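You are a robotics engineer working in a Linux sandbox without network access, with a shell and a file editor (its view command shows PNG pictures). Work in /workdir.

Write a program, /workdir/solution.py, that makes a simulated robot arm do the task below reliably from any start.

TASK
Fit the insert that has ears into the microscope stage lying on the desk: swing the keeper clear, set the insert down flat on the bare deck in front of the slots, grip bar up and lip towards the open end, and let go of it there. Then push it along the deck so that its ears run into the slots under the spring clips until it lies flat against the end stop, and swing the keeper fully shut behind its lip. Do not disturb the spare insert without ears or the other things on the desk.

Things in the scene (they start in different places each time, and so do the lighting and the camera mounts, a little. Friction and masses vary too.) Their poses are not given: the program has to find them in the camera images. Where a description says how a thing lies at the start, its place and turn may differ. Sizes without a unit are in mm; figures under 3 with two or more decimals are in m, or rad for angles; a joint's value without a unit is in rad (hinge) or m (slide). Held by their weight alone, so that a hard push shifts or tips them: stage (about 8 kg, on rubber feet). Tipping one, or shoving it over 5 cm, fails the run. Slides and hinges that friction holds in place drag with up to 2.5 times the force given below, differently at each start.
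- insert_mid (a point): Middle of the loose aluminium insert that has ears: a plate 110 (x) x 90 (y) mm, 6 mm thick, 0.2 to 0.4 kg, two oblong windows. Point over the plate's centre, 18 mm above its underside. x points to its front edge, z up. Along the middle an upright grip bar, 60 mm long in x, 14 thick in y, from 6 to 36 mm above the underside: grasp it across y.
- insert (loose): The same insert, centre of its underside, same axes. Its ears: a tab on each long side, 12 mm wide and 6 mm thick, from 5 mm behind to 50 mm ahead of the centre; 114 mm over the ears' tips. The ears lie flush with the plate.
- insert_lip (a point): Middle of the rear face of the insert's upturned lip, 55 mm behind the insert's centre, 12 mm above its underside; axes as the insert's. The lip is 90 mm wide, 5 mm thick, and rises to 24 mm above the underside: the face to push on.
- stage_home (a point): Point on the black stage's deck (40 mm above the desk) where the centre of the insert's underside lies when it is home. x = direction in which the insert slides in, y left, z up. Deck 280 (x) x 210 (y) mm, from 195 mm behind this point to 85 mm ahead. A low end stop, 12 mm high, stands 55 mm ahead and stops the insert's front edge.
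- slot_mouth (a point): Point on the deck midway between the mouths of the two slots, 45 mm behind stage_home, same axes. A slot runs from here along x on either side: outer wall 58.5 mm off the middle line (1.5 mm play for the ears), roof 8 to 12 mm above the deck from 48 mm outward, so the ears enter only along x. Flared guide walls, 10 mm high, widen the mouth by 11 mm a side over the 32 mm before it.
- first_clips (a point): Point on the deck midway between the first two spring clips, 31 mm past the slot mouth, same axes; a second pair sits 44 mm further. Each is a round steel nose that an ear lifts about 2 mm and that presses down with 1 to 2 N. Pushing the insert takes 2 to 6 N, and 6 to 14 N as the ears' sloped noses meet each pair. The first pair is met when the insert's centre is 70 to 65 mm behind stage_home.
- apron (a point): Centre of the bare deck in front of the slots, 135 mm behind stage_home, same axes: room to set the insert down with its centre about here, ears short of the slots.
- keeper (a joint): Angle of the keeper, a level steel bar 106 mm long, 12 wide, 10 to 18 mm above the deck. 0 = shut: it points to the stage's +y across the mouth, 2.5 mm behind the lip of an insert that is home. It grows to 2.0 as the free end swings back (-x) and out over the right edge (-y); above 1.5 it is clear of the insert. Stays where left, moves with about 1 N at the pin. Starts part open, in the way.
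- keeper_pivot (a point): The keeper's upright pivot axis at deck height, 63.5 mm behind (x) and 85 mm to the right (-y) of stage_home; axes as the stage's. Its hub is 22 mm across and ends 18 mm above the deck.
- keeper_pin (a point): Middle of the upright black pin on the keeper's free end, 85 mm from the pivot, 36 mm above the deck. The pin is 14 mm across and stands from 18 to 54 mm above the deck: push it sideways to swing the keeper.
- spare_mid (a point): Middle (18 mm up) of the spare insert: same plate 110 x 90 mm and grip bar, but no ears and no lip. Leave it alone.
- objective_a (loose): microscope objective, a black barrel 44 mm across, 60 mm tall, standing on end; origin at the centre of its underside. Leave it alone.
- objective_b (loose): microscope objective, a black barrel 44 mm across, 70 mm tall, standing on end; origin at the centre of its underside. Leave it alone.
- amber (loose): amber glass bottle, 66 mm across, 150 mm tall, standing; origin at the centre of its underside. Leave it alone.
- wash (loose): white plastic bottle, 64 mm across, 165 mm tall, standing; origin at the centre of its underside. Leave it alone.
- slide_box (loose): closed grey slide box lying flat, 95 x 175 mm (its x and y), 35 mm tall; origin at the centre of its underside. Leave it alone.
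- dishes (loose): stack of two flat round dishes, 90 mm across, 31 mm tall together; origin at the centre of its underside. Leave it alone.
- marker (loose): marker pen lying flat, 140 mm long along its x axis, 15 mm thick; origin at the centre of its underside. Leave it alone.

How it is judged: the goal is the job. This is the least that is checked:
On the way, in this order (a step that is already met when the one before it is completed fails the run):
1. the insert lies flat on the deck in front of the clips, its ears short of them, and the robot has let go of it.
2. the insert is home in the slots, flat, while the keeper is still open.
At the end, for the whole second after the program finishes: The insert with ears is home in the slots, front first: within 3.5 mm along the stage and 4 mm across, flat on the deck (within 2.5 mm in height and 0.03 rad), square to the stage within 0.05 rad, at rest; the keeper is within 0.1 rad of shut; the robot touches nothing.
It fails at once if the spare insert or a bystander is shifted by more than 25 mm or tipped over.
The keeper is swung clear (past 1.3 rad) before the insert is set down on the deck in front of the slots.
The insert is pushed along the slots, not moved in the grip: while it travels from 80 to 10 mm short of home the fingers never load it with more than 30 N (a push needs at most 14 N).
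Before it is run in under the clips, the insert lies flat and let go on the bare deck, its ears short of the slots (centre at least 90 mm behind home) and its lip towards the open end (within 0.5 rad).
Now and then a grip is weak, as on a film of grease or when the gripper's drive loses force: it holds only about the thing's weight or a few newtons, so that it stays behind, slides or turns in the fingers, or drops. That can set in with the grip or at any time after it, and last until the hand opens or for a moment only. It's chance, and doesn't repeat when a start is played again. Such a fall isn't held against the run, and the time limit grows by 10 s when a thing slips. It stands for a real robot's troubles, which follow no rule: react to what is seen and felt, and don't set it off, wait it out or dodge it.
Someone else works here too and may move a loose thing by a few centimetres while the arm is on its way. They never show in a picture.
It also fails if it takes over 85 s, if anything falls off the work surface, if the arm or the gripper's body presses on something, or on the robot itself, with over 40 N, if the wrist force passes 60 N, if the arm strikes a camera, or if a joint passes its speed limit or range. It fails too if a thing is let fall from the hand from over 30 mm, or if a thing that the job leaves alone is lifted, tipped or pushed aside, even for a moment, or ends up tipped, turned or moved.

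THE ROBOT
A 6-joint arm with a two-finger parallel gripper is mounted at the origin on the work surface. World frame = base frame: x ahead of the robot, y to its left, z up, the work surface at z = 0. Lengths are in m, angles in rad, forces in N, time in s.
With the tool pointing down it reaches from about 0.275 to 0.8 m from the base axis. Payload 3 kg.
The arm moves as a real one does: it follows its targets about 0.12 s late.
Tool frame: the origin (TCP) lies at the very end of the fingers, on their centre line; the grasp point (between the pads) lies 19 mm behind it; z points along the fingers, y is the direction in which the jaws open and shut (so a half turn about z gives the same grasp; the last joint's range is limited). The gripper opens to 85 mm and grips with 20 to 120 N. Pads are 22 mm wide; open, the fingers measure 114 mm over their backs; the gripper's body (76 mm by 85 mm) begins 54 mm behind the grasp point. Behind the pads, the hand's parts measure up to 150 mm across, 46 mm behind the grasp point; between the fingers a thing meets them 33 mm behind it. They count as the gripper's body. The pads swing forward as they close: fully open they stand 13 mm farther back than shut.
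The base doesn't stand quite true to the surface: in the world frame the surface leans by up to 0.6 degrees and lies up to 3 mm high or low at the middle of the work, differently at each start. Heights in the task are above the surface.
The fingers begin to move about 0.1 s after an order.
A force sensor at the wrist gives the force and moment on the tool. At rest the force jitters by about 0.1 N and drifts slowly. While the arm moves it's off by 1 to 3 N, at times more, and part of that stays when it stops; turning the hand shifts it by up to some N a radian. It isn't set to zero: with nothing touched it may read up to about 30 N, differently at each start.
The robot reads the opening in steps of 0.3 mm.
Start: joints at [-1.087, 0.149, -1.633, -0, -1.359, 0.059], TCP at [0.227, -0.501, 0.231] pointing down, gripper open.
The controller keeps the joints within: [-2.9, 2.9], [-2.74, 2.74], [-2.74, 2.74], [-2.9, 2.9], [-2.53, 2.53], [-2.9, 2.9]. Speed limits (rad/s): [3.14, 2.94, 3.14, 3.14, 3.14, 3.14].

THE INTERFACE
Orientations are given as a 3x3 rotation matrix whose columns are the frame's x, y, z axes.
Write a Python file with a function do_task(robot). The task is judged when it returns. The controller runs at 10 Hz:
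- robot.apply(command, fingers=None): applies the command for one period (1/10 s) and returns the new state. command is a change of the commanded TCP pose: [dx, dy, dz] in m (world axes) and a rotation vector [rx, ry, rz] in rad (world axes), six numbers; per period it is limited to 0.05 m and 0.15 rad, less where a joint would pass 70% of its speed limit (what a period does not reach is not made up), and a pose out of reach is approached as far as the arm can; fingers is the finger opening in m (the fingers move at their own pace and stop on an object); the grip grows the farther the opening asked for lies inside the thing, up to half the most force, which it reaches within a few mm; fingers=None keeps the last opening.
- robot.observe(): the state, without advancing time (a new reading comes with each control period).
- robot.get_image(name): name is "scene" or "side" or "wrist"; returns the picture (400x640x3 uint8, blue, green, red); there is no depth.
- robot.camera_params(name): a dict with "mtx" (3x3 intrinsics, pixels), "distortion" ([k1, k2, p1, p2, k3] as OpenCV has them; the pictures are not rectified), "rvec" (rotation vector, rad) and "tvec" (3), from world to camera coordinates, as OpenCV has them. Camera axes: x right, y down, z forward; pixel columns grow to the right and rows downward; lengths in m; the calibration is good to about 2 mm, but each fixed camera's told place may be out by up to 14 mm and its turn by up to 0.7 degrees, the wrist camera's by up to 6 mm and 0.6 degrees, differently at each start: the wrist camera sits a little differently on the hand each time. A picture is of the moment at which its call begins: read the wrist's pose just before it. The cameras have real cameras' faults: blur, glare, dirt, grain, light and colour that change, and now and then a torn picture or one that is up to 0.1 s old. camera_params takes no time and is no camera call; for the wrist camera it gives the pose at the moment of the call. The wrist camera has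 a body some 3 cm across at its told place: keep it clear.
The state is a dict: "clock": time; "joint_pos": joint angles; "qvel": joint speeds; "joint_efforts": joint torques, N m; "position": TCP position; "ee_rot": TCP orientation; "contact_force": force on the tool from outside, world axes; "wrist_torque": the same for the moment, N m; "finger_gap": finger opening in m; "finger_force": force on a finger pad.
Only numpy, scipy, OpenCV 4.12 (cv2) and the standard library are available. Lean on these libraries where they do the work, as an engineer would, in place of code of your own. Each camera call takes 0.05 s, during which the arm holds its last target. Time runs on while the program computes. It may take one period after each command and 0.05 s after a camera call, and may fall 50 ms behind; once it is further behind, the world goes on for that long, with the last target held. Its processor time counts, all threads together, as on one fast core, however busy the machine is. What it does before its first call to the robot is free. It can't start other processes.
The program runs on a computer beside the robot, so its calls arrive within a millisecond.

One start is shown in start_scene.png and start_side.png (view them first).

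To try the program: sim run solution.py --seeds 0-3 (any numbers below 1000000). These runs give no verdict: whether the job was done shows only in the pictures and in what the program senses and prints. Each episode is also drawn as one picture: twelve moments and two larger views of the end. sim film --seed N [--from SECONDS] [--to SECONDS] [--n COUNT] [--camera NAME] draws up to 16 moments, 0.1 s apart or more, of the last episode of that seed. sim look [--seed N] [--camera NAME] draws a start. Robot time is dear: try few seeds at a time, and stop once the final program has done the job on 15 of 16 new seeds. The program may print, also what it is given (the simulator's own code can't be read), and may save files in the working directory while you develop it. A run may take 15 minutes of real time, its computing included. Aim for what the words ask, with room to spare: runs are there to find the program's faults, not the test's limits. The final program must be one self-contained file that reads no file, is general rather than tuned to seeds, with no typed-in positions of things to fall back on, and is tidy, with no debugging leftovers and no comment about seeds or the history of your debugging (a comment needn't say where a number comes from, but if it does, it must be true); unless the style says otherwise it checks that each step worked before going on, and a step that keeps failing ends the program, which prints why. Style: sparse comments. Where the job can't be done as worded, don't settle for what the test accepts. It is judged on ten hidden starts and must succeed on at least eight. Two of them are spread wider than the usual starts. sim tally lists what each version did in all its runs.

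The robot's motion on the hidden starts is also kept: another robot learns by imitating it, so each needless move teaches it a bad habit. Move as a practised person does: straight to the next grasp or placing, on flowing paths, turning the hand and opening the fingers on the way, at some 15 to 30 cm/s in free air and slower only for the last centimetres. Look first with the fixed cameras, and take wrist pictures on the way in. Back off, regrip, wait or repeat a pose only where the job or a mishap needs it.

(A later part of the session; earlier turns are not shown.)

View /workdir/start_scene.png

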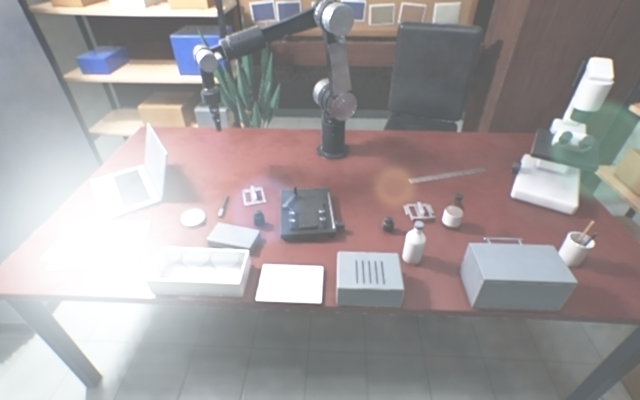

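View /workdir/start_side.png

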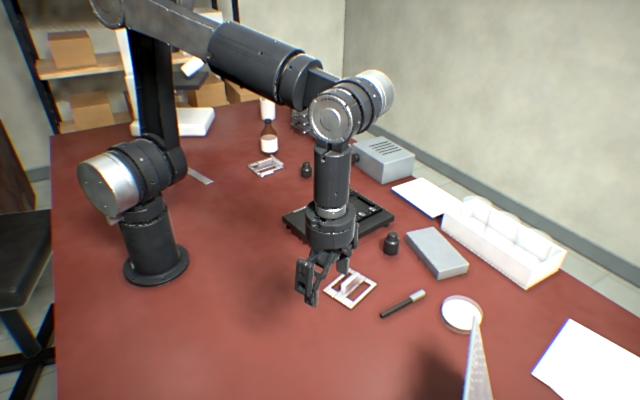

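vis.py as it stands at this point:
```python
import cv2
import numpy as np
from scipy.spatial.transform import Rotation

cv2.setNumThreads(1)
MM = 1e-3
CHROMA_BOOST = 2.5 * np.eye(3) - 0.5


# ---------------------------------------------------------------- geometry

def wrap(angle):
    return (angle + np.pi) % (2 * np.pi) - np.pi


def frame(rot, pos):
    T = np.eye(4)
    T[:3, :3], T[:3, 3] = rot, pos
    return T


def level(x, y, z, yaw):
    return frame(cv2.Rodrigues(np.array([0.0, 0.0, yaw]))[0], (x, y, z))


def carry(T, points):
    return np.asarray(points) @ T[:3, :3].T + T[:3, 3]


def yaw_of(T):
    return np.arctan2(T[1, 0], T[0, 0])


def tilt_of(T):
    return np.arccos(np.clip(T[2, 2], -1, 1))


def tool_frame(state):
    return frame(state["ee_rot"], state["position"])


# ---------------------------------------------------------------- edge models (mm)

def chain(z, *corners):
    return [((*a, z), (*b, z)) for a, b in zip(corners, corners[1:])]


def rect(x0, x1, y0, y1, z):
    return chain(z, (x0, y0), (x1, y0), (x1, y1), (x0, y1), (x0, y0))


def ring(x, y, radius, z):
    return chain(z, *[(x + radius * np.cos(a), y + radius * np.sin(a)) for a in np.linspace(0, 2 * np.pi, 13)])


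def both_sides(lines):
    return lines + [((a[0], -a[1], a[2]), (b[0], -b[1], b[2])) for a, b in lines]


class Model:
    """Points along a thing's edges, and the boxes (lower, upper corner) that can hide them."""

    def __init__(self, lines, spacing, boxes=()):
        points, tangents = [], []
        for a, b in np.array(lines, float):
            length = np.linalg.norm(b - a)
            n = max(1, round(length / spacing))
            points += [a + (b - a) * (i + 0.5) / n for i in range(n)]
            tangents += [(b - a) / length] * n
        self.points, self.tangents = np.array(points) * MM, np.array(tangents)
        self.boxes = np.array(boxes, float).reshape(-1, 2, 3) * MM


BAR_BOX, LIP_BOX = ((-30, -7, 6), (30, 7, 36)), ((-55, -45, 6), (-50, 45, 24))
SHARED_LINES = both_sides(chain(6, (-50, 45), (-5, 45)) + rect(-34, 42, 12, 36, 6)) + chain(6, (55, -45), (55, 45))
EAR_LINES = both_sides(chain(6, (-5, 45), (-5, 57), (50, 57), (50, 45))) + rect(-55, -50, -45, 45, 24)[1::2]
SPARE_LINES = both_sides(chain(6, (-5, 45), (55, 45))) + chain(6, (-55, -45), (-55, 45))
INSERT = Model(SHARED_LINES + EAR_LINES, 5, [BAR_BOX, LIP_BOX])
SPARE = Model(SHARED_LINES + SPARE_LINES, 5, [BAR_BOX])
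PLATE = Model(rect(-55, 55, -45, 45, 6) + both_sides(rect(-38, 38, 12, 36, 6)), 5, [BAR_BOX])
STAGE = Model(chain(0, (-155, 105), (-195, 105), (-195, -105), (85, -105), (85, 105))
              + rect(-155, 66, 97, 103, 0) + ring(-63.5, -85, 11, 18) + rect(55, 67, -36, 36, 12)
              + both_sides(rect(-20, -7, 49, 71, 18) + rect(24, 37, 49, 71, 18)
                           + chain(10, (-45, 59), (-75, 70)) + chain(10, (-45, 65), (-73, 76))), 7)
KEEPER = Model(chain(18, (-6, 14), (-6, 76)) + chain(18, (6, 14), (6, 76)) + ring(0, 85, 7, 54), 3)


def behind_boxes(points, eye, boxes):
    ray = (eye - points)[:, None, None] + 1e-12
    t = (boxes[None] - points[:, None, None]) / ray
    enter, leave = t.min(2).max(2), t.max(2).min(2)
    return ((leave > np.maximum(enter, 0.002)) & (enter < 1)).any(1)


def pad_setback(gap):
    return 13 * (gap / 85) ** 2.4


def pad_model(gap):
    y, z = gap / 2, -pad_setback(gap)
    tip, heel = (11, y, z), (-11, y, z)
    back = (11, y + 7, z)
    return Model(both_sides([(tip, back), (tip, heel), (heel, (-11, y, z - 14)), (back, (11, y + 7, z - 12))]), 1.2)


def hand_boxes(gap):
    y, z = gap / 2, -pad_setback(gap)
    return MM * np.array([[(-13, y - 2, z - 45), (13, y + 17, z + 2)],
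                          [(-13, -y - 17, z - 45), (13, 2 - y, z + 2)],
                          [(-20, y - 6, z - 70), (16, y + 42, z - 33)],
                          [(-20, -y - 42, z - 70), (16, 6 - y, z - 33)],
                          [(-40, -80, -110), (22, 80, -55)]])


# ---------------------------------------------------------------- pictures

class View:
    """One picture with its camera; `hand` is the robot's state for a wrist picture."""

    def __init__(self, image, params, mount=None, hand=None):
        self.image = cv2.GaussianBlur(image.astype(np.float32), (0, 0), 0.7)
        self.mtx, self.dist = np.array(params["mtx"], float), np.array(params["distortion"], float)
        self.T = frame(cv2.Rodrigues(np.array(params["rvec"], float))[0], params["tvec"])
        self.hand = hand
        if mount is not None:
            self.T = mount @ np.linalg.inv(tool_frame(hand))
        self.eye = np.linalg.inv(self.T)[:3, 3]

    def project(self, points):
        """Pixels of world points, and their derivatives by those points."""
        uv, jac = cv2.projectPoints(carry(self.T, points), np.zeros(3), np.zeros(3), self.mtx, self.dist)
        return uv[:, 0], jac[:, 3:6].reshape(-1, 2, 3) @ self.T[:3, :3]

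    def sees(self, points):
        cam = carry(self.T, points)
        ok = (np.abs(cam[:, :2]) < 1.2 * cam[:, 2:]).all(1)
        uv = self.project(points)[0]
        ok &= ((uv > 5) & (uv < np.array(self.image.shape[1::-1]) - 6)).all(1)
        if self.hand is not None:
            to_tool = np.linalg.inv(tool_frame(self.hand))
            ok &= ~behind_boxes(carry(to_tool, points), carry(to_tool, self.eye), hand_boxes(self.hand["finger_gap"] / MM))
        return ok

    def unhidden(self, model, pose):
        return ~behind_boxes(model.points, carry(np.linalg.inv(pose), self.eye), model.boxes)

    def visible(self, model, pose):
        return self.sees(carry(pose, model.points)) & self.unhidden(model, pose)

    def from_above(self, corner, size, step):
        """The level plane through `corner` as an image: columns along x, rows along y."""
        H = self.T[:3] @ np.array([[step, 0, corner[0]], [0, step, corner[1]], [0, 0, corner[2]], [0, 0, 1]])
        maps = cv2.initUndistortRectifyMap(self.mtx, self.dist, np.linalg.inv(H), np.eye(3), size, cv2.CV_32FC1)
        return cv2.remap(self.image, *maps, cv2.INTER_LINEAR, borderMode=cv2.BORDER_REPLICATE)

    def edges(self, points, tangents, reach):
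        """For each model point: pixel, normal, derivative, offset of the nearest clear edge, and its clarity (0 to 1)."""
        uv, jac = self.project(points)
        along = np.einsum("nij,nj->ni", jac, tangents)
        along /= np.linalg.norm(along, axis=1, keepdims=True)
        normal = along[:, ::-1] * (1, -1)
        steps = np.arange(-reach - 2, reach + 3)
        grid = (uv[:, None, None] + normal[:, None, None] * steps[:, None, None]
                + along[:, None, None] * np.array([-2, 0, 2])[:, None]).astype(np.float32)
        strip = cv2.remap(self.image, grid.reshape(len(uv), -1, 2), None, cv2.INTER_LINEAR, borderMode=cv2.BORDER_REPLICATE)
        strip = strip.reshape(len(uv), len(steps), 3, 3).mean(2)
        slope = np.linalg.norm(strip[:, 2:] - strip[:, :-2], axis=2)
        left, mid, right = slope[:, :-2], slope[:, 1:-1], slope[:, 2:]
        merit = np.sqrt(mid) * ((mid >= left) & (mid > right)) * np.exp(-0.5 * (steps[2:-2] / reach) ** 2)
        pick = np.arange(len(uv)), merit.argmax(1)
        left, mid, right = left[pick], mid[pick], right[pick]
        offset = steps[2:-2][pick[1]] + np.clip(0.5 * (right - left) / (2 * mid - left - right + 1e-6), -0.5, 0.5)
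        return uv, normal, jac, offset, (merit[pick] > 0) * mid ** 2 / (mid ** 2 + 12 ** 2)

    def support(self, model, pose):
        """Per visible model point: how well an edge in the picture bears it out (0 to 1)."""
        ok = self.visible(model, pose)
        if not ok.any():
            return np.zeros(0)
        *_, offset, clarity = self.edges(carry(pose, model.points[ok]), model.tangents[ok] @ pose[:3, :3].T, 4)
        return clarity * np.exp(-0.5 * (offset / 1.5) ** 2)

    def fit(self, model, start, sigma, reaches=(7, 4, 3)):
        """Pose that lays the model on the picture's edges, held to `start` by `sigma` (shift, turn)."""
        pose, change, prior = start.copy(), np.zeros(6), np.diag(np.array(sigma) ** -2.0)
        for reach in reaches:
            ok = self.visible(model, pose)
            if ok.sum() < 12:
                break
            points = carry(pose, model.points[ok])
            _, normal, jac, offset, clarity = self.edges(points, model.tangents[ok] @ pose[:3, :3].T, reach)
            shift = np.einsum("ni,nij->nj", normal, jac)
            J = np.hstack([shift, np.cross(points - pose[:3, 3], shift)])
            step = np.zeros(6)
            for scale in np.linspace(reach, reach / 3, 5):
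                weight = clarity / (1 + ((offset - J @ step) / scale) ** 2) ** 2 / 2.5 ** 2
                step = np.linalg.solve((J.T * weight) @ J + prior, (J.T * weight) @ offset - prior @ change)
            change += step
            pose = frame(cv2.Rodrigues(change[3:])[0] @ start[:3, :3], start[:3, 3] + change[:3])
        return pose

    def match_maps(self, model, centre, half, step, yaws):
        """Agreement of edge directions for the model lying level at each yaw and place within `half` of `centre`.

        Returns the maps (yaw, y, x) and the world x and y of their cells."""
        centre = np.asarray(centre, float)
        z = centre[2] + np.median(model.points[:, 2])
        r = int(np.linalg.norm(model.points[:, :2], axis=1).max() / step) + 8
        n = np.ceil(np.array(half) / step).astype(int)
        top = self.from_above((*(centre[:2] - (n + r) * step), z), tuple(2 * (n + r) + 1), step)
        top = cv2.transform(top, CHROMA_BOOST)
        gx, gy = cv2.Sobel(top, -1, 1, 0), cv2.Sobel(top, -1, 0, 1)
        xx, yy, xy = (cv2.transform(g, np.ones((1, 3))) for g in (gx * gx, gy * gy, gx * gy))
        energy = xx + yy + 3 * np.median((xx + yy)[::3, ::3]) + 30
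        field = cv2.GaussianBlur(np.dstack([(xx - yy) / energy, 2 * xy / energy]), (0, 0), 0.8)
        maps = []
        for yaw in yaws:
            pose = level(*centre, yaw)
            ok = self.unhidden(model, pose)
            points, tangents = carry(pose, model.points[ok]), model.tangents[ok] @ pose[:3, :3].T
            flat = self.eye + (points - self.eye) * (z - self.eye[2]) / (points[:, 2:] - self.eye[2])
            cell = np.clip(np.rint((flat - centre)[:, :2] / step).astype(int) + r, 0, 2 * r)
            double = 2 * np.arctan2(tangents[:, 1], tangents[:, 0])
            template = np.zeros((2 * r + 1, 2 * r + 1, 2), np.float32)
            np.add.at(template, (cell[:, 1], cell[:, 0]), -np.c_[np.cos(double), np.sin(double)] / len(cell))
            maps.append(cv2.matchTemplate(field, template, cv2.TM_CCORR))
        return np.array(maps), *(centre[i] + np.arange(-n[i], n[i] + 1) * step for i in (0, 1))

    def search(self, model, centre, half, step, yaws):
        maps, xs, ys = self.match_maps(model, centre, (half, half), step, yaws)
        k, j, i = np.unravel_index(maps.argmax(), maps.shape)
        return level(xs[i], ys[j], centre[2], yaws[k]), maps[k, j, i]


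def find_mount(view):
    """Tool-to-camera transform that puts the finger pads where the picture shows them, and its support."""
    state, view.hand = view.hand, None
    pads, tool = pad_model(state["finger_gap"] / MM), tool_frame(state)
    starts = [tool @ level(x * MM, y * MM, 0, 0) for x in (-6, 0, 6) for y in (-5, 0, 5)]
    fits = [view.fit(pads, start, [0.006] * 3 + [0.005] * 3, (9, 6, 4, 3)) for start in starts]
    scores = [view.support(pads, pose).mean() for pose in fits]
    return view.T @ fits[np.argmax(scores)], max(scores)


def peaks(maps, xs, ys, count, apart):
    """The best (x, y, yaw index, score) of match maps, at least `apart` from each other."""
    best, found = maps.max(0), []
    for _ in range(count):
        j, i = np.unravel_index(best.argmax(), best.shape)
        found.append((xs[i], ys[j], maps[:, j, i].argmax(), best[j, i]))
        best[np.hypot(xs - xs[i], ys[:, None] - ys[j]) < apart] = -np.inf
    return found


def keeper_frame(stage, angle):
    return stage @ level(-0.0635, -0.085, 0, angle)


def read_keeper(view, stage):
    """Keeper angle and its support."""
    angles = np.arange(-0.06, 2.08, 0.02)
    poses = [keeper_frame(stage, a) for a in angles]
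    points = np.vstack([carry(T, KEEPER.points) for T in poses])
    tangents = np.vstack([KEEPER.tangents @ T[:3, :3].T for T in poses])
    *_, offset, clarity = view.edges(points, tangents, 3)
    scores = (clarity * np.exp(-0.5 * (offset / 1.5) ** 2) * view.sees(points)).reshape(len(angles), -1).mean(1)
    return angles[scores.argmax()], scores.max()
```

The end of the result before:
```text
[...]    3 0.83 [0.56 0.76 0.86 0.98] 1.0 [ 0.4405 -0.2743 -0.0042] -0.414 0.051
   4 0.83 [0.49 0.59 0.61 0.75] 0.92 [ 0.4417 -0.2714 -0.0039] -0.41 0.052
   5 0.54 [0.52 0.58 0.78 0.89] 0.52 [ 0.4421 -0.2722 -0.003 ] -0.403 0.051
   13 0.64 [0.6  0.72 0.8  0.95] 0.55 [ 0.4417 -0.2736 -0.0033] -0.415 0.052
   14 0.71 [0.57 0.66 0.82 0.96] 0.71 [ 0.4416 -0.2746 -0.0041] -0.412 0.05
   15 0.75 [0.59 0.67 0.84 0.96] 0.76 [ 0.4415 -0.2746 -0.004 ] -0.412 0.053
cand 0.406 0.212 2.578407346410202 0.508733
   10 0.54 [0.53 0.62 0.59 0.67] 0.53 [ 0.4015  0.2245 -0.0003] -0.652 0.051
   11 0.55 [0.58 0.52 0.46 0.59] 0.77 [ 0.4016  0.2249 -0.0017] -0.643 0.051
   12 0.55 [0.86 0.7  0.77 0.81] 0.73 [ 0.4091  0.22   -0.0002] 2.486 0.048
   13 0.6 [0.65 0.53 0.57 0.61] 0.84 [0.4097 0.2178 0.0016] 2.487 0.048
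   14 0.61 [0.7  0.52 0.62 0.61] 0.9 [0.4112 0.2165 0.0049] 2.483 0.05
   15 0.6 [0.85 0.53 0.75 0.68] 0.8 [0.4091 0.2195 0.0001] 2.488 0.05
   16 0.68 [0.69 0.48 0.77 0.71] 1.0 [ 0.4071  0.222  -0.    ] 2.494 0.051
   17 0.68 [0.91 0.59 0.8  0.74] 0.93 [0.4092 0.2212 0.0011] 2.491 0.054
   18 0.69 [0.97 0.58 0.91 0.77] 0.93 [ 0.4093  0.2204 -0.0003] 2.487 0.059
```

```bash
cd /workdir; python3 - <<'E'
s=open('vis.py').read()
s=s.replace('import cv2\nimport numpy as np\n','''"""Fit the eared insert into the microscope stage and shut the keeper behind it."""
from collections import deque, namedtuple

import cv2
import numpy as np
''',1)
s=s.replace('''EAR_LINES = both_sides(chain(6, (-5, 45), (-5, 57), (50, 57), (50, 45))) + rect(-55, -50, -45, 45, 24)[1::2]
SPARE_LINES = both_sides(chain(6, (-5, 45), (55, 45))) + chain(6, (-55, -45), (-55, 45))
INSERT = Model(SHARED_LINES + EAR_LINES, 5, [BAR_BOX, LIP_BOX])
SPARE = Model(SHARED_LINES + SPARE_LINES, 5, [BAR_BOX])
''','''EAR_LINES = both_sides(chain(6, (-5, 45), (-5, 57), (50, 57), (50, 45)))
INSERT = Model(SHARED_LINES + EAR_LINES + rect(-55, -50, -45, 45, 24)[1::2], 5, [BAR_BOX, LIP_BOX])
EARS = Model(EAR_LINES, 3, [BAR_BOX, LIP_BOX])
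SPARE = Model(SHARED_LINES + both_sides(chain(6, (-5, 45), (55, 45))) + chain(6, (-55, -45), (-55, 45)), 5, [BAR_BOX])
''').replace('SHARED_LINES','PLATE_LINES')
s=s.replace('''    """One picture with its camera; `hand` is the robot's state for a wrist picture."""

    def __init__(self, image, params, mount=None, hand=None):''','''    """One picture with its camera; for a wrist picture, `hand` is the robot's state and `speed` how fast the view sweeps."""

    def __init__(self, image, params, mount=None, hand=None, speed=0.0):''').replace("        self.hand = hand\n","        self.hand, self.speed = hand, speed\n")
s=s.replace('''        """Per visible model point: how well an edge in the picture bears it out (0 to 1)."""
        ok = self.visible(model, pose)
        if not ok.any():
            return np.zeros(0)''','''        """How well the picture's edges bear out the model's visible ones (0 to 1); 0 if too little is in view."""
        ok = self.visible(model, pose)
        if ok.mean() < 0.3:
            return 0.0''').replace("        return clarity * np.exp(-0.5 * (offset / 1.5) ** 2)\n","        return self.agreement(offset, clarity).mean()\n")
s=s.replace('''    def support(self''','''    def agreement(self, offset, clarity):
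        return clarity * np.exp(-0.5 * (offset / (1.5 + 2 * self.speed)) ** 2)

    def support(self''')
s=s.replace("view.support(pads, pose).mean()","view.support(pads, pose)")
s=s.replace("(clarity * np.exp(-0.5 * (offset / 1.5) ** 2) * view.sees(points))","(view.agreement(offset, clarity) * view.sees(points))")
s=s.replace("return level(xs[i], ys[j], centre[2], yaws[k]), maps[k, j, i]","return level(xs[i], ys[j], centre[2], yaws[k])")
s=s.replace("def keeper_frame(stage, angle):\n    return stage @ level(-0.0635, -0.085, 0, angle)","def keeper_frame(stage, angle):\n    return stage @ level(*KEEPER_PIVOT, 0, angle)")
s=s.replace("CHROMA_BOOST = 2.5 * np.eye(3) - 0.5\n",'''CHROMA_BOOST = 2.5 * np.eye(3) - 0.5

DECK_HEIGHT = 0.040
KEEPER_PIVOT = (-0.0635, -0.085)
PIN_ARM = 0.085
PIN_TOUCH = 0.0215      # TCP to the pin's axis when the back of a shut finger touches the pin
PIN_LEVEL = 0.034       # TCP above the deck while it pushes the pin
OVER_PIN = 0.075
KEEPER_OPEN = 1.78
APRON = -0.130
LIP_TOUCH = 0.066       # TCP behind the insert's centre when the pads' sides touch the lip
PUSH_LEVEL = 0.009
GRIP_LEVEL = 0.014      # TCP above the insert's underside
BAR_WIDTH = 0.014
OPENING = 0.044
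LOOK_HEIGHT = 0.17
FREE_SPEED = 0.28
CREEP = 0.015
TRIES = 3

LYING = (0.05, 0.05, 0.005, 0.01, 0.01, 0.3)    # spread of a fit in x, y, z and the turns about them
TUMBLED = (0.05, 0.05, 0.03, 0.3, 0.3, 0.3)


class Failure(Exception):
    pass
''')
s+='''

def sight_insert(view, centre, half, yaws, spread):
    """The plate near `centre`: (pose, True) if it has ears, (pose, False) if it is the spare, None if unclear."""
    start = view.search(PLATE, centre, half, 0.003, yaws)
    starts = start, start @ level(0, 0, 0, np.pi)
    fits = [view.fit(INSERT, T, spread, (9, 5, 3)) for T in starts]
    scores = [view.support(INSERT, T) for T in fits]
    pose = fits[np.argmax(scores)]
    ears = view.support(EARS, pose)
    if max(scores) > 0.62 and ears > 0.55 and max(scores) - min(scores) > 0.1:
        return pose, True
    if 0 < ears < 0.3 and max(view.support(SPARE, view.fit(SPARE, T, spread)) for T in starts) > 0.75:
        return pose, False
    return None


class Track:
    """Sightings of one thing merged into a pose; slow, near pictures count most."""

    def __init__(self, guess, loose):
        self.pose, self.loose, self.sightings = guess, loose, []

    def add(self, pose, view):
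        change = np.linalg.inv(self.pose) @ pose
        if self.loose and np.hypot(*change[:2, 3]) + 0.05 * abs(yaw_of(change)) > 0.006 + 0.13 * view.speed:
            self.sightings = []
        error = 0.001 + 0.01 * np.sum((view.eye - pose[:3, 3]) ** 2) + 0.02 * view.speed
        self.sightings.append((pose, error ** -2))
        poses, weights = (np.array(column) for column in zip(*self.sightings))
        marks = np.hstack([poses[:, :2, 3], 0.1 * poses[:, :2, 0]])
        near = np.linalg.norm(marks[:, None] - marks, axis=2) < 0.006
        weights = weights * near[(near @ weights).argmax()]
        self.pose = frame(Rotation.from_matrix(poses[:, :3, :3]).mean(weights).as_matrix(),
                          np.average(poses[:, :3, 3], axis=0, weights=weights))


# ---------------------------------------------------------------- motion

def pointing_down(yaw):
    c, s = np.cos(yaw), np.sin(yaw)
    return np.array([[c, s, 0], [s, -c, 0], [0, 0, -1]])


def base_angle(pose):
    """First joint for a TCP place; the last joint is this minus the hand's yaw."""
    return np.arctan2(pose[1], pose[0]) + np.arcsin(0.0325 / np.hypot(*pose[:2]))


def hand_at(T, x=0.0, y=0.0, z=0.0, turn=0.0):
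    """Hand pose (x, y, z, yaw) at a place in frame T, within the last joint's range."""
    place = carry(T, (x, y, z))
    base = base_angle(place)
    return np.r_[place, base - np.clip(wrap(base - yaw_of(T) - turn), -2.84, 2.84)]


class Arm:
    """Moves an aim point along straight legs; a running mean of it is commanded, which rounds the corners."""

    def __init__(self, robot):
        self.robot, self.fingers = robot, None
        self.state = self.before = robot.observe()
        self.sent, self.sent_rot = self.pose(), self.state["ee_rot"]
        self.restart(self.sent)

    def pose(self):
        place, yaw = self.state["position"], yaw_of(self.state["ee_rot"])
        base = base_angle(place)
        return np.r_[place, base - wrap(base - yaw)]

    def restart(self, pose):
        self.aim = np.array(pose)
        self.recent = deque([self.aim] * 4, 4)

    def force(self):
        return np.array(self.state["contact_force"])

    def sweep_speed(self):
        change = np.linalg.inv(tool_frame(self.before)) @ tool_frame(self.state)
        sweep = np.linalg.norm(change[:3, 3] * (1, 1, 0.3)) + 0.1 * abs(yaw_of(change))
        return sweep / max(self.state["clock"] - self.before["clock"], 0.1)

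    def step(self):
        self.recent.append(self.aim)
        target = np.mean(self.recent, axis=0)
        rot = pointing_down(target[3])
        command = np.r_[target[:3] - self.sent[:3], Rotation.from_matrix(rot @ self.sent_rot.T).as_rotvec()]
        self.before, self.state = self.state, self.robot.apply(command, self.fingers)
        self.sent, self.sent_rot = target, rot

    def go(self, goal, speed, watch=None):
        """Run the aim to `goal` (a pose, or a function giving one). False if `watch` called a halt."""
        for _ in range(150):
            end = goal() if callable(goal) else goal
            way = end - self.aim
            last_joint = base_angle(end) - base_angle(self.aim) - way[3]
            steps = max(np.linalg.norm(way[:3]) / (0.1 * speed), abs(way[3]) / 0.14, abs(last_joint) / 0.16)
            self.aim = self.aim + way / max(1, np.ceil(steps - 0.15))
            self.step()
            if watch and watch():
                return False
            if steps <= 1.15:
                return True
        raise Failure("the goal of a move keeps changing")

    def settle(self, watch=None, steps=4):
        for _ in range(steps):
            self.step()
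            if watch and watch():
                return False
        return True

    def halt(self, give=(0, 0, 0)):
        """Stop where the hand is now, less the `give` that takes the load off a contact."""
        self.restart(self.pose() + np.r_[give, 0])
        self.step()

    def feeler(self, direction, limit):
        """A watch that fires when the force against `direction` has grown by `limit`."""
        zero = self.force()
        return lambda: (zero - self.force()) @ direction > limit


# ---------------------------------------------------------------- the job

DOWN = np.array([0.0, 0.0, -1.0])


class Job:
    def __init__(self, robot):
        self.robot, self.arm = robot, Arm(robot)
        self.mount = self.stage = self.insert = self.held = None
        self.places, self.keeper, self.keeper_seen = [], 0.0, False
        self.last_picture = -1.0
        self.tumbled = False

    # ---- looking

    def fixed_view(self, name):
        return View(np.median([self.robot.get_image(name) for _ in range(3)], axis=0), self.robot.camera_params(name))

    def wrist_view(self):
        hand, params = self.robot.observe(), self.robot.camera_params("wrist")
        self.last_picture = hand["clock"]
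        return View(self.robot.get_image("wrist"), params, self.mount, hand, self.arm.sweep_speed())

    def watching(self, *lookers):
        """A watch that hands a wrist picture to each looker every other period."""
        def watch():
            if self.arm.state["clock"] - self.last_picture > 0.22:
                view = self.wrist_view()
                for look in lookers:
                    look(view)
        return watch

    def survey(self):
        scene = self.fixed_view("scene")
        for _ in range(TRIES):
            mount, score = find_mount(self.wrist_view())
            if score > 0.5:
                self.mount = mount
                break
        else:
            print("finger pads not made out; using the wrist camera's told place")
        yaws = np.arange(-0.9, 0.91, 0.06)
        x, y, k, _ = peaks(*scene.match_maps(STAGE, (0.55, 0, DECK_HEIGHT), (0.25, 0.4), 0.005, yaws), 1, 0)[0]
        self.stage = Track(level(x, y, DECK_HEIGHT, yaws[k]), loose=False)
        self.keeper = read_keeper(scene, self.stage.pose)[0]
        self.list_places(scene)

    def list_places(self, view):
        """The likeliest poses of an insert on the desk within the arm's reach, best first."""
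        yaws = np.arange(-np.pi, np.pi, 0.15)
        maps, xs, ys = view.match_maps(INSERT, (0.45, 0, 0), (0.27, 0.55), 0.004, yaws)
        x, y = np.meshgrid(xs, ys)
        local = carry(np.linalg.inv(self.stage.pose), np.dstack([x, y, 0 * x]))
        on_stage = (np.abs(local[..., :2] + (0.055, 0)) < (0.17, 0.135)).all(2)
        maps[:, on_stage | (np.abs(np.hypot(x, y) - 0.51) > 0.24)] = -1
        self.places = [level(x, y, 0, yaws[k]) for x, y, k, _ in peaks(maps, xs, ys, 4, 0.09)]

    def see_stage(self, view):
        guess, half = self.stage.pose, 0.02 if len(self.stage.sightings) > 2 else 0.055
        if view.visible(STAGE, guess).mean() < 0.3:
            return
        start = view.search(STAGE, guess[:3, 3], half, 0.003, yaw_of(guess) + np.arange(-3, 4) * 0.04)
        pose = view.fit(STAGE, start, LYING)
        if view.visible(STAGE, pose).mean() > 0.33 and view.support(STAGE, pose) > 0.55:
            self.stage.add(pose, view)
            self.see_keeper(view, pose)

    def see_keeper(self, view, stage=None):
        angle, score = read_keeper(view, self.stage.pose if stage is None else stage)
        if score > 0.45:
            self.keeper, self.keeper_seen = angle, True

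    def see_insert(self, view):
        spread = TUMBLED if self.tumbled else LYING
        if self.insert:
            guess = self.insert.pose
            if view.visible(INSERT, guess).mean() > 0.35:
                found = sight_insert(view, guess[:3, 3], 0.06, yaw_of(guess) + np.arange(-5, 6) * 0.1, spread)
                if found and found[1]:
                    self.insert.add(found[0], view)
            return
        for i, guess in enumerate(self.places[:2]):
            if view.visible(INSERT, guess).mean() > 0.5:
                found = sight_insert(view, guess[:3, 3], 0.07, np.arange(0, np.pi, 0.12), spread)
                if found and found[1]:
                    self.insert = Track(found[0], loose=True)
                    self.insert.add(found[0], view)
                elif found:
                    del self.places[i]
                return

    def see_held(self, view):
        tool = tool_frame(view.hand)
        view.speed = 0.0
        starts = [tool @ self.held @ frame(cv2.Rodrigues(np.array([0, pitch, 0]))[0], (0, 0, -sag))
                  for pitch, sag in ((0.0, 0), (0.0, 0.01), (0.2, 0), (-0.2, 0))]
        for start in starts:
            pose = view.fit(INSERT, start, (0.01, 0.003, 0.01, 0.05, 0.1, 0.05), (10, 6, 3))
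            if view.support(INSERT, pose) > 0.65:
                self.held = np.linalg.inv(tool) @ pose
                return

    def look_until(self, done, *lookers):
        """Hold still and take more pictures if those on the way were not enough."""
        watch = self.watching(*lookers)
        return done() or not self.arm.settle(lambda: watch() or done(), 10)

    def on_stage(self, pose):
        return np.linalg.inv(self.stage.pose) @ pose

    def rise(self, height, watch=None):
        self.arm.go(np.r_[self.arm.aim[:2], max(height, self.arm.aim[2]), self.arm.aim[3]], 0.22, watch)

    # ---- keeper

    def beside_pin(self, angle, sense, z, room=0.0):
        """Hand pose for pushing the pin at `angle` open (sense 1) or shut (sense -1)."""
        return hand_at(keeper_frame(self.stage.pose, angle), sense * (PIN_TOUCH + room), PIN_ARM, z, -np.pi / 2)

    def swing(self, sense, end):
        arm, start = self.arm, self.keeper - sense * 0.1
        zero = arm.force()
        for angle in np.linspace(start, end, max(2, round(abs(end - start) / 0.12) + 1))[1:]:
            if not arm.go(self.beside_pin(angle, sense, PIN_LEVEL), 0.15, lambda: np.linalg.norm(arm.force() - zero) > 20):
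                arm.halt()
                return False
        return True

    def lower_beside_pin(self, sense, watch=None):
        blocked = self.arm.feeler(DOWN, 10)
        if self.arm.go(lambda: self.beside_pin(self.keeper, sense, PIN_LEVEL, 0.012), 0.16, lambda: blocked() or watch and watch()):
            return True
        self.arm.halt(-0.002 * DOWN)
        return False

    def open_keeper(self):
        arm = self.arm
        arm.fingers = 0.0
        for attempt in range(TRIES):
            arm.go(lambda: self.beside_pin(self.keeper, 1, 0.14, 0.012), FREE_SPEED, self.watching(self.see_stage, self.see_insert))
            if not self.look_until(lambda: len(self.stage.sightings) > 1 and self.keeper_seen, self.see_stage):
                raise Failure("the wrist camera does not find the stage and its keeper")
            if self.keeper > 1.6:
                return
            arm.go(lambda: self.beside_pin(self.keeper, 1, OVER_PIN, 0.012), 0.16, self.watching(self.see_stage))
            if self.lower_beside_pin(1, self.watching(self.see_stage)):
                self.swing(1, KEEPER_OPEN)
            self.keeper_seen = False
            arm.go(arm.aim + np.r_[0, 0, 0.03, 0], 0.15)
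            self.rise(self.stage.pose[2, 3] + 0.1, self.watching(self.see_keeper))
            self.look_until(lambda: self.keeper_seen and self.keeper > 1.6, self.see_keeper, self.see_stage)
            if self.keeper_seen and self.keeper > 1.6:
                return
            print(f"keeper only at {self.keeper:.2f} rad")
        raise Failure("the keeper does not swing clear")

    def shut_keeper(self):
        arm = self.arm
        arm.fingers = 0.0
        for attempt in range(TRIES):
            arm.go(self.beside_pin(self.keeper, -1, OVER_PIN, 0.013), 0.18)
            if self.lower_beside_pin(-1) and self.swing(-1, 0.12):
                along = self.stage.pose[:3, 0]
                arm.go(self.beside_pin(0.09, -1, PIN_LEVEL), CREEP)
                shut = arm.feeler(along, 5)
                arm.go(self.beside_pin(-0.04, -1, PIN_LEVEL), CREEP, shut) and arm.settle(shut, 3)
                arm.halt(-0.003 * along)
                arm.go(arm.aim + np.r_[-0.008 * along - 0.02 * DOWN, 0], 0.12)
            self.keeper_seen = False
            self.rise(self.stage.pose[2, 3] + 0.1)
            arm.settle(steps=3)
            self.look_until(lambda: self.keeper_seen, self.see_keeper)
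            if self.keeper_seen and self.keeper < 0.07:
                return
            print(f"keeper still at {self.keeper:.2f} rad")
        raise Failure("the keeper does not shut")

    # ---- insert

    def grip_pose(self):
        pose = self.insert.pose if self.insert else self.places[0]
        return hand_at(pose, z=0.025) + (0, 0, GRIP_LEVEL - 0.025, 0)

    def reach_insert(self):
        """Bring the hand over the insert with ears, trying the fixed cameras' places in turn."""
        arm, cameras = self.arm, ["side", "scene"]
        arm.fingers = OPENING
        watch = self.watching(self.see_insert)

        def above():
            if not (self.insert or self.places):
                return arm.aim
            x, y, z, yaw = self.grip_pose()
            return np.array([x, y, max(z + 0.12, arm.aim[2] - 0.03) if self.insert else LOOK_HEIGHT + 0.01, yaw])

        while True:
            arm.go(above, FREE_SPEED, watch)
            count = len(self.places)
            self.look_until(lambda: self.insert or len(self.places) < count, self.see_insert)
            if self.insert:
                return arm.go(above, FREE_SPEED, watch) if np.abs(above() - arm.aim)[[0, 1, 3]].max() > 0.02 else None
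            if len(self.places) == count:
                del self.places[:1]
            if not self.places:
                if not cameras:
                    raise Failure("the insert with ears is not to be found lying upright")
                self.list_places(self.fixed_view(cameras.pop(0)))

    def grasp(self):
        arm = self.arm
        self.reach_insert()
        blocked, watch = arm.feeler(DOWN, 10), self.watching(self.see_insert)

        def funnel(height):
            def goal():
                pose = self.grip_pose()
                off = np.hypot(*(pose - arm.aim)[:2]) + 0.05 * abs(pose[3] - arm.aim[3])
                pose[2] = max(arm.aim[2], pose[2] + 0.04) if off > 0.012 else pose[2] + height
                return pose
            return goal

        def descend(height, speed):
            while arm.go(funnel(height), speed, lambda: blocked() or watch()):
                if arm.aim[2] < self.grip_pose()[2] + height + 0.005:
                    return True
            return False

        if not (descend(0.03, 0.18) and descend(0.0, 0.1) and arm.settle(blocked, 3)):
            arm.halt(-0.002 * DOWN)
            return False
        arm.fingers = 0.0
        arm.settle(lambda: arm.state["finger_force"] > 15 and abs(arm.state["finger_gap"] - arm.before["finger_gap"]) < 0.001, 8)
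        self.held = frame(np.diag([1.0, -1, -1]), (0, 0, GRIP_LEVEL))
        return abs(arm.state["finger_gap"] - BAR_WIDTH) < 0.003

    def lost(self):
        return self.arm.state["finger_gap"] < BAR_WIDTH - 0.004

    def over_apron(self, height):
        """Hand pose that holds the insert square over the apron, its lowest corner `height` above the deck."""
        upright = np.diag([1.0, -1, -1, 1]) @ self.held
        hang = -carry(upright, [(x, y, 0) for x in (-0.055, 0.055) for y in (-0.045, 0.045)])[:, 2].min()
        return hand_at(self.stage.pose, APRON - upright[0, 3], -upright[1, 3], hang + height, -yaw_of(upright))

    def set_down(self):
        arm, look = self.arm, self.watching(self.see_held)

        def watch():
            return self.lost() or look()

        lifted = arm.aim.copy()
        lifted[2] = max(self.stage.pose[2, 3] + 0.075, arm.aim[2] + 0.03)
        if np.hypot(*(self.over_apron(0) - arm.aim)[:2]) < 0.03:
            lifted[2], clear = arm.aim[2] + 0.025, 0.025
        else:
            clear = OVER_PIN
        if not (arm.go(lifted, 0.2, watch) and arm.go(lambda: self.over_apron(clear), FREE_SPEED, watch)):
            return False
        struck = arm.feeler(DOWN, 10)
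        if arm.go(lambda: self.over_apron(0.02), 0.16, lambda: struck() or watch()) and \\
                arm.go(self.over_apron(0.007), 0.06, lambda: struck() or self.lost()):
            arm.go(self.over_apron(0.004), CREEP, struck)
            touched = arm.feeler(DOWN, 5)
            arm.go(self.over_apron(-0.012), CREEP, lambda: touched() or struck() or self.lost())
        if self.lost():
            return False
        arm.fingers = OPENING
        arm.halt()
        self.insert = Track(tool_frame(arm.state) @ self.held, loose=True)
        arm.settle(lambda: arm.state["finger_gap"] > 0.025, 6)
        return True

    def go_behind_lip(self):
        """Step back over the lip, and check on the way that the insert lies ready to be pushed."""
        arm, watch = self.arm, self.watching(self.see_insert)
        self.tumbled = tilt_of(self.insert.pose) > 0.1
        x, y, z, yaw = self.insert.pose[0, 3], self.insert.pose[1, 3], arm.aim[2], yaw_of(self.insert.pose)
        arm.go(hand_at(level(x, y, z, yaw), -0.012, 0, 0.032), 0.16)
        arm.go(hand_at(level(x, y, z, yaw), -LIP_TOUCH - 0.014, 0, 0.032), 0.16, watch)
        if not self.look_until(lambda: self.insert.sightings, self.see_insert):
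            self.insert = None
            return False
        local = self.on_stage(self.insert.pose)
        return (-0.15 < local[0, 3] < -0.1 and abs(local[1, 3]) < 0.009 and abs(local[2, 3]) < 0.009
                and abs(yaw_of(local)) < 0.15 and tilt_of(local) < 0.06)

    def recover(self):
        """Open the hand and get ready to look for the insert where it was last held."""
        arm = self.arm
        last = tool_frame(arm.before) @ self.held
        arm.fingers = OPENING
        arm.halt()
        arm.settle(lambda: arm.state["finger_gap"] > 0.025, 4)
        self.rise(0.12)
        over_deck = (np.abs(self.on_stage(last)[:2, 3] + (0.055, 0)) < (0.14, 0.105)).all()
        z = self.stage.pose[2, 3] - (0 if over_deck else DECK_HEIGHT)
        self.insert, self.places, self.tumbled = None, [level(*last[:2, 3], z, yaw_of(last))], True

    def place_insert(self):
        for attempt in range(TRIES + 2):
            if not self.grasp():
                print("the grip bar is not between the fingers")
                self.held = np.linalg.inv(tool_frame(self.arm.state)) @ self.insert.pose
            elif not self.set_down():
                print("the insert slipped out of the fingers")
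            elif self.go_behind_lip():
                return
            else:
                print("the insert does not lie ready on the apron")
                if self.insert:
                    self.rise(0.12)
                    continue
            self.recover()
        raise Failure("the insert cannot be set down on the apron")

    def push_home(self):
        arm, stage = self.arm, self.stage.pose
        along = stage[:3, 0]
        for attempt in range(TRIES):
            x, y, z = self.on_stage(self.insert.pose)[:3, 3]

            def behind(centre, side=0.0, height=PUSH_LEVEL):
                return hand_at(stage, centre - LIP_TOUCH, side, z + height)

            blocked = arm.feeler(DOWN, 10)
            stopped = False
            if arm.go(behind(x - 0.014, y), 0.14, blocked) and arm.go(behind(x - 0.004, y), 0.05, blocked):
                jammed = arm.feeler(along, 21)
                if all(x > centre or arm.go(behind(centre), speed, jammed)
                       for centre, speed in ((-0.085, 0.08), (-0.009, 0.055), (-0.004, CREEP))):
                    home = arm.feeler(along, 7)
                    stopped = not arm.go(behind(0.01), CREEP, lambda: home() or jammed())
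            arm.halt(-0.002 * along)
            reached = self.on_stage(tool_frame(arm.state))[0, 3] + LIP_TOUCH
            self.insert = Track(stage @ level(min(reached, 0), 0, z, 0), loose=True)
            arm.go(behind(reached - 0.012, height=0.03), 0.14)
            arm.go(behind(reached - 0.02, height=0.06), 0.18, self.watching(self.see_insert))
            self.look_until(lambda: self.insert.sightings, self.see_insert)
            short = -self.on_stage(self.insert.pose)[0, 3]
            if stopped and max(abs(reached), abs(short)) < 0.006:
                return
            print(f"the insert stands {short / MM:.0f} mm short of home")
            arm.go(behind(-short - 0.014, height=0.04), 0.14)
        raise Failure("the insert does not go home")


def do_task(robot):
    job = Job(robot)
    try:
        job.survey()
        job.open_keeper()
        job.place_insert()
        job.push_home()
        job.shut_keeper()
        print(f"insert home, keeper shut ({job.keeper:.2f} rad)")
    except Failure as reason:
        job.arm.halt()
        print("stopped:", reason)
'''
open('solution.py','w').write(s)
E
cat > shim.py <<'E'

import pickle,time,os,traceback
np.set_printoptions(precision=4,suppress=True,linewidth=200)
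_real=do_task; LOG=[]; _R=[None]
def note(*a): LOG.append(('note',_R[0].observe()['clock'],' '.join(str(x) for x in a)))
class Rec:
    def __init__(s,r): s.r=r
    def apply(s,c,f=None):
        st=s.r.apply(c,f); LOG.append(('st',st,np.array(c),f)); return st
    def observe(s): return s.r.observe()
    def camera_params(s,n): return s.r.camera_params(n)
    def get_image(s,n):
        st=s.r.observe();c=s.r.camera_params(n);im=s.r.get_image(n);LOG.append(('im',n,st,c,im));return im
def ps(T): return f'{T[:3,3]} yaw {yaw_of(T):.3f} tilt {tilt_of(T):.3f}'
def wrapm(name):
    f=getattr(Job,name)
    def g(s,*a,**k):
        if not name.startswith('see_'): note('>',name)
        r=f(s,*a,**k)
        if name=='see_stage': note('  stage',len(s.stage.sightings),ps(s.stage.pose),round(s.keeper,2))
        elif name=='see_keeper': note('  keeper',round(s.keeper,2),s.keeper_seen)
        elif name=='see_insert': note('  insert',len(s.places),(len(s.insert.sightings),ps(s.insert.sightings[-1][0]) if s.insert.sightings else '',ps(s.on_stage(s.insert.pose))) if s.insert else None)
        elif name=='see_held': note('  held',ps(np.diag([1.,-1,-1,1])@s.held))
        else: note('<',name,r)
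        J[0]=s
        return r
    setattr(Job,name,g)
J=[None]
for n in 'survey open_keeper swing reach_insert grasp set_down go_behind_lip recover push_home shut_keeper see_stage see_keeper see_insert see_held'.split(): wrapm(n)
def do_task(robot):
    _R[0]=robot
    try: _real(Rec(robot))
    except Exception: traceback.print_exc(); print(traceback.format_exc())
    fn=f'/workdir/d/run_{time.time():.2f}.pkl'
    pickle.dump((LOG,J[0].mount,J[0].stage.pose),open(fn,'wb')); print(fn)
E
cat > show.py <<'E'
import pickle,sys,numpy as np
np.set_printoptions(precision=1,suppress=True,linewidth=200)
L,M,S=pickle.load(open(sys.argv[1],'rb')); mode=sys.argv[2] if len(sys.argv)>2 else 'n'
t0,t1=(float(sys.argv[3]),float(sys.argv[4])) if len(sys.argv)>3 else (0,99)
Si=np.linalg.inv(S); f0=None
for l in L:
    if l[0]=='note' and t0<=l[1]<=t1 and (mode!='p' or l[2][0] in '>'): print(f'{l[1]:.2f}',l[2])
    if l[0]=='st':
        s=l[1]; f0=s['contact_force'] if f0 is None else f0
        if mode in 'ap' and t0<=s['clock']<=t1: print(f"   {s['clock']:.2f}",(Si[:3,:3]@s['position']+Si[:3,3])*1e3,Si[:3,:3]@(s['contact_force']-f0),f"gap {s['finger_gap']*1e3:.1f} ff {s['finger_force']:.1f} q6 {s['joint_pos'][5]:.2f}")
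E
cat > a9.py <<'E'
import pickle,glob,time
from solution import *
for k,f in enumerate(sorted(glob.glob('d/sv_*'))):
    log,tr=pickle.load(open(f,'rb'))
    W=[l for l in log if l[0]=='wrist']
    _,s,c,im=W[0]; M,sc=find_mount(View(im,c,None,s))
    for cen in [[(.445,-.255),(.489,.363)],[(.524,-.377),(.42,.303)],[(.409,.22),(.44,-.275)]][k]:
        r=[]
        for i in range(19):
            _,s,c,im=W[i]; v=View(im,c,M,s,np.abs(s['qvel'][:3]).max()*.4)
            if v.visible(INSERT,level(*cen,0,0)).mean()<.45: continue
            o=sight_insert(v,(*cen,0),.07,np.arange(0,np.pi,.12),LYING)
            r.append((i,o and (o[1],round(float(v.support(EARS,o[0])),2),round(float(yaw_of(o[0])),2))))
        print(cen,r)
E
python3 a9.py; cat solution.py shim.py > dev.py; sim run dev.py --seeds 4
```

```text
(0.445, -0.255) [(0, (True, 0.93, 2.15)), (1, (True, 0.81, 2.16)), (2, (True, 0.83, 2.16)), (3, (True, 0.91, 2.14)), (4, (True, 0.9, 2.15)), (5, (True, 0.92, 2.15)), (6, (True, 0.94, 2.15)), (11, (True, 0.75, 2.14)), (12, (True, 0.88, 2.15)), (13, (True, 0.91, 2.15)), (14, (True, 0.93, 2.15)), (15, (True, 0.94, 2.15))]
(0.489, 0.363) [(16, (False, 0.05, -0.87)), (18, (False, 0.08, -0.88))]
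(0.524, -0.377) [(0, (True, 0.91, -0.47)), (1, None)]
(0.42, 0.303) [(14, None), (15, (False, 0.07, -0.01)), (16, (False, 0.06, 0.0)), (17, (False, 0.03, -0.0)), (18, (False, 0.02, -0.0))]
(0.409, 0.22) [(10, None), (11, None), (12, (True, 0.85, 2.49)), (13, (True, 0.73, 2.49)), (14, (True, 0.8, 2.48)), (15, (True, 0.89, 2.49)), (16, (True, 0.93, 2.49)), (17, (True, 0.95, 2.49)), (18, (True, 0.97, 2.49))]
(0.44, -0.275) [(0, (False, 0.05, -0.42)), (1, (False, 0.03, -0.42)), (2, (False, 0.01, -0.41)), (3, (False, 0.01, -0.41)), (4, (False, 0.03, -0.41)), (5, (False, 0.07, -0.39)), (14, (False, 0.04, -0.41)), (15, (False, 0.02, -0.41))]
seed 4: ran (26.19 s, 0.39 s of it while the program computed)
  peaks (forces smoothed over 0.04 s; joint_speed as a share of its limit): {'wrist_N': 27.38, 'joint_speed': 0.45}
  printed:
    insert home, keeper shut (0.00 rad)
    /workdir/d/run_1799226180.95.pkl
seed 4 drawn, picture: /workdir/pics/film_6_4.png
1 run
```

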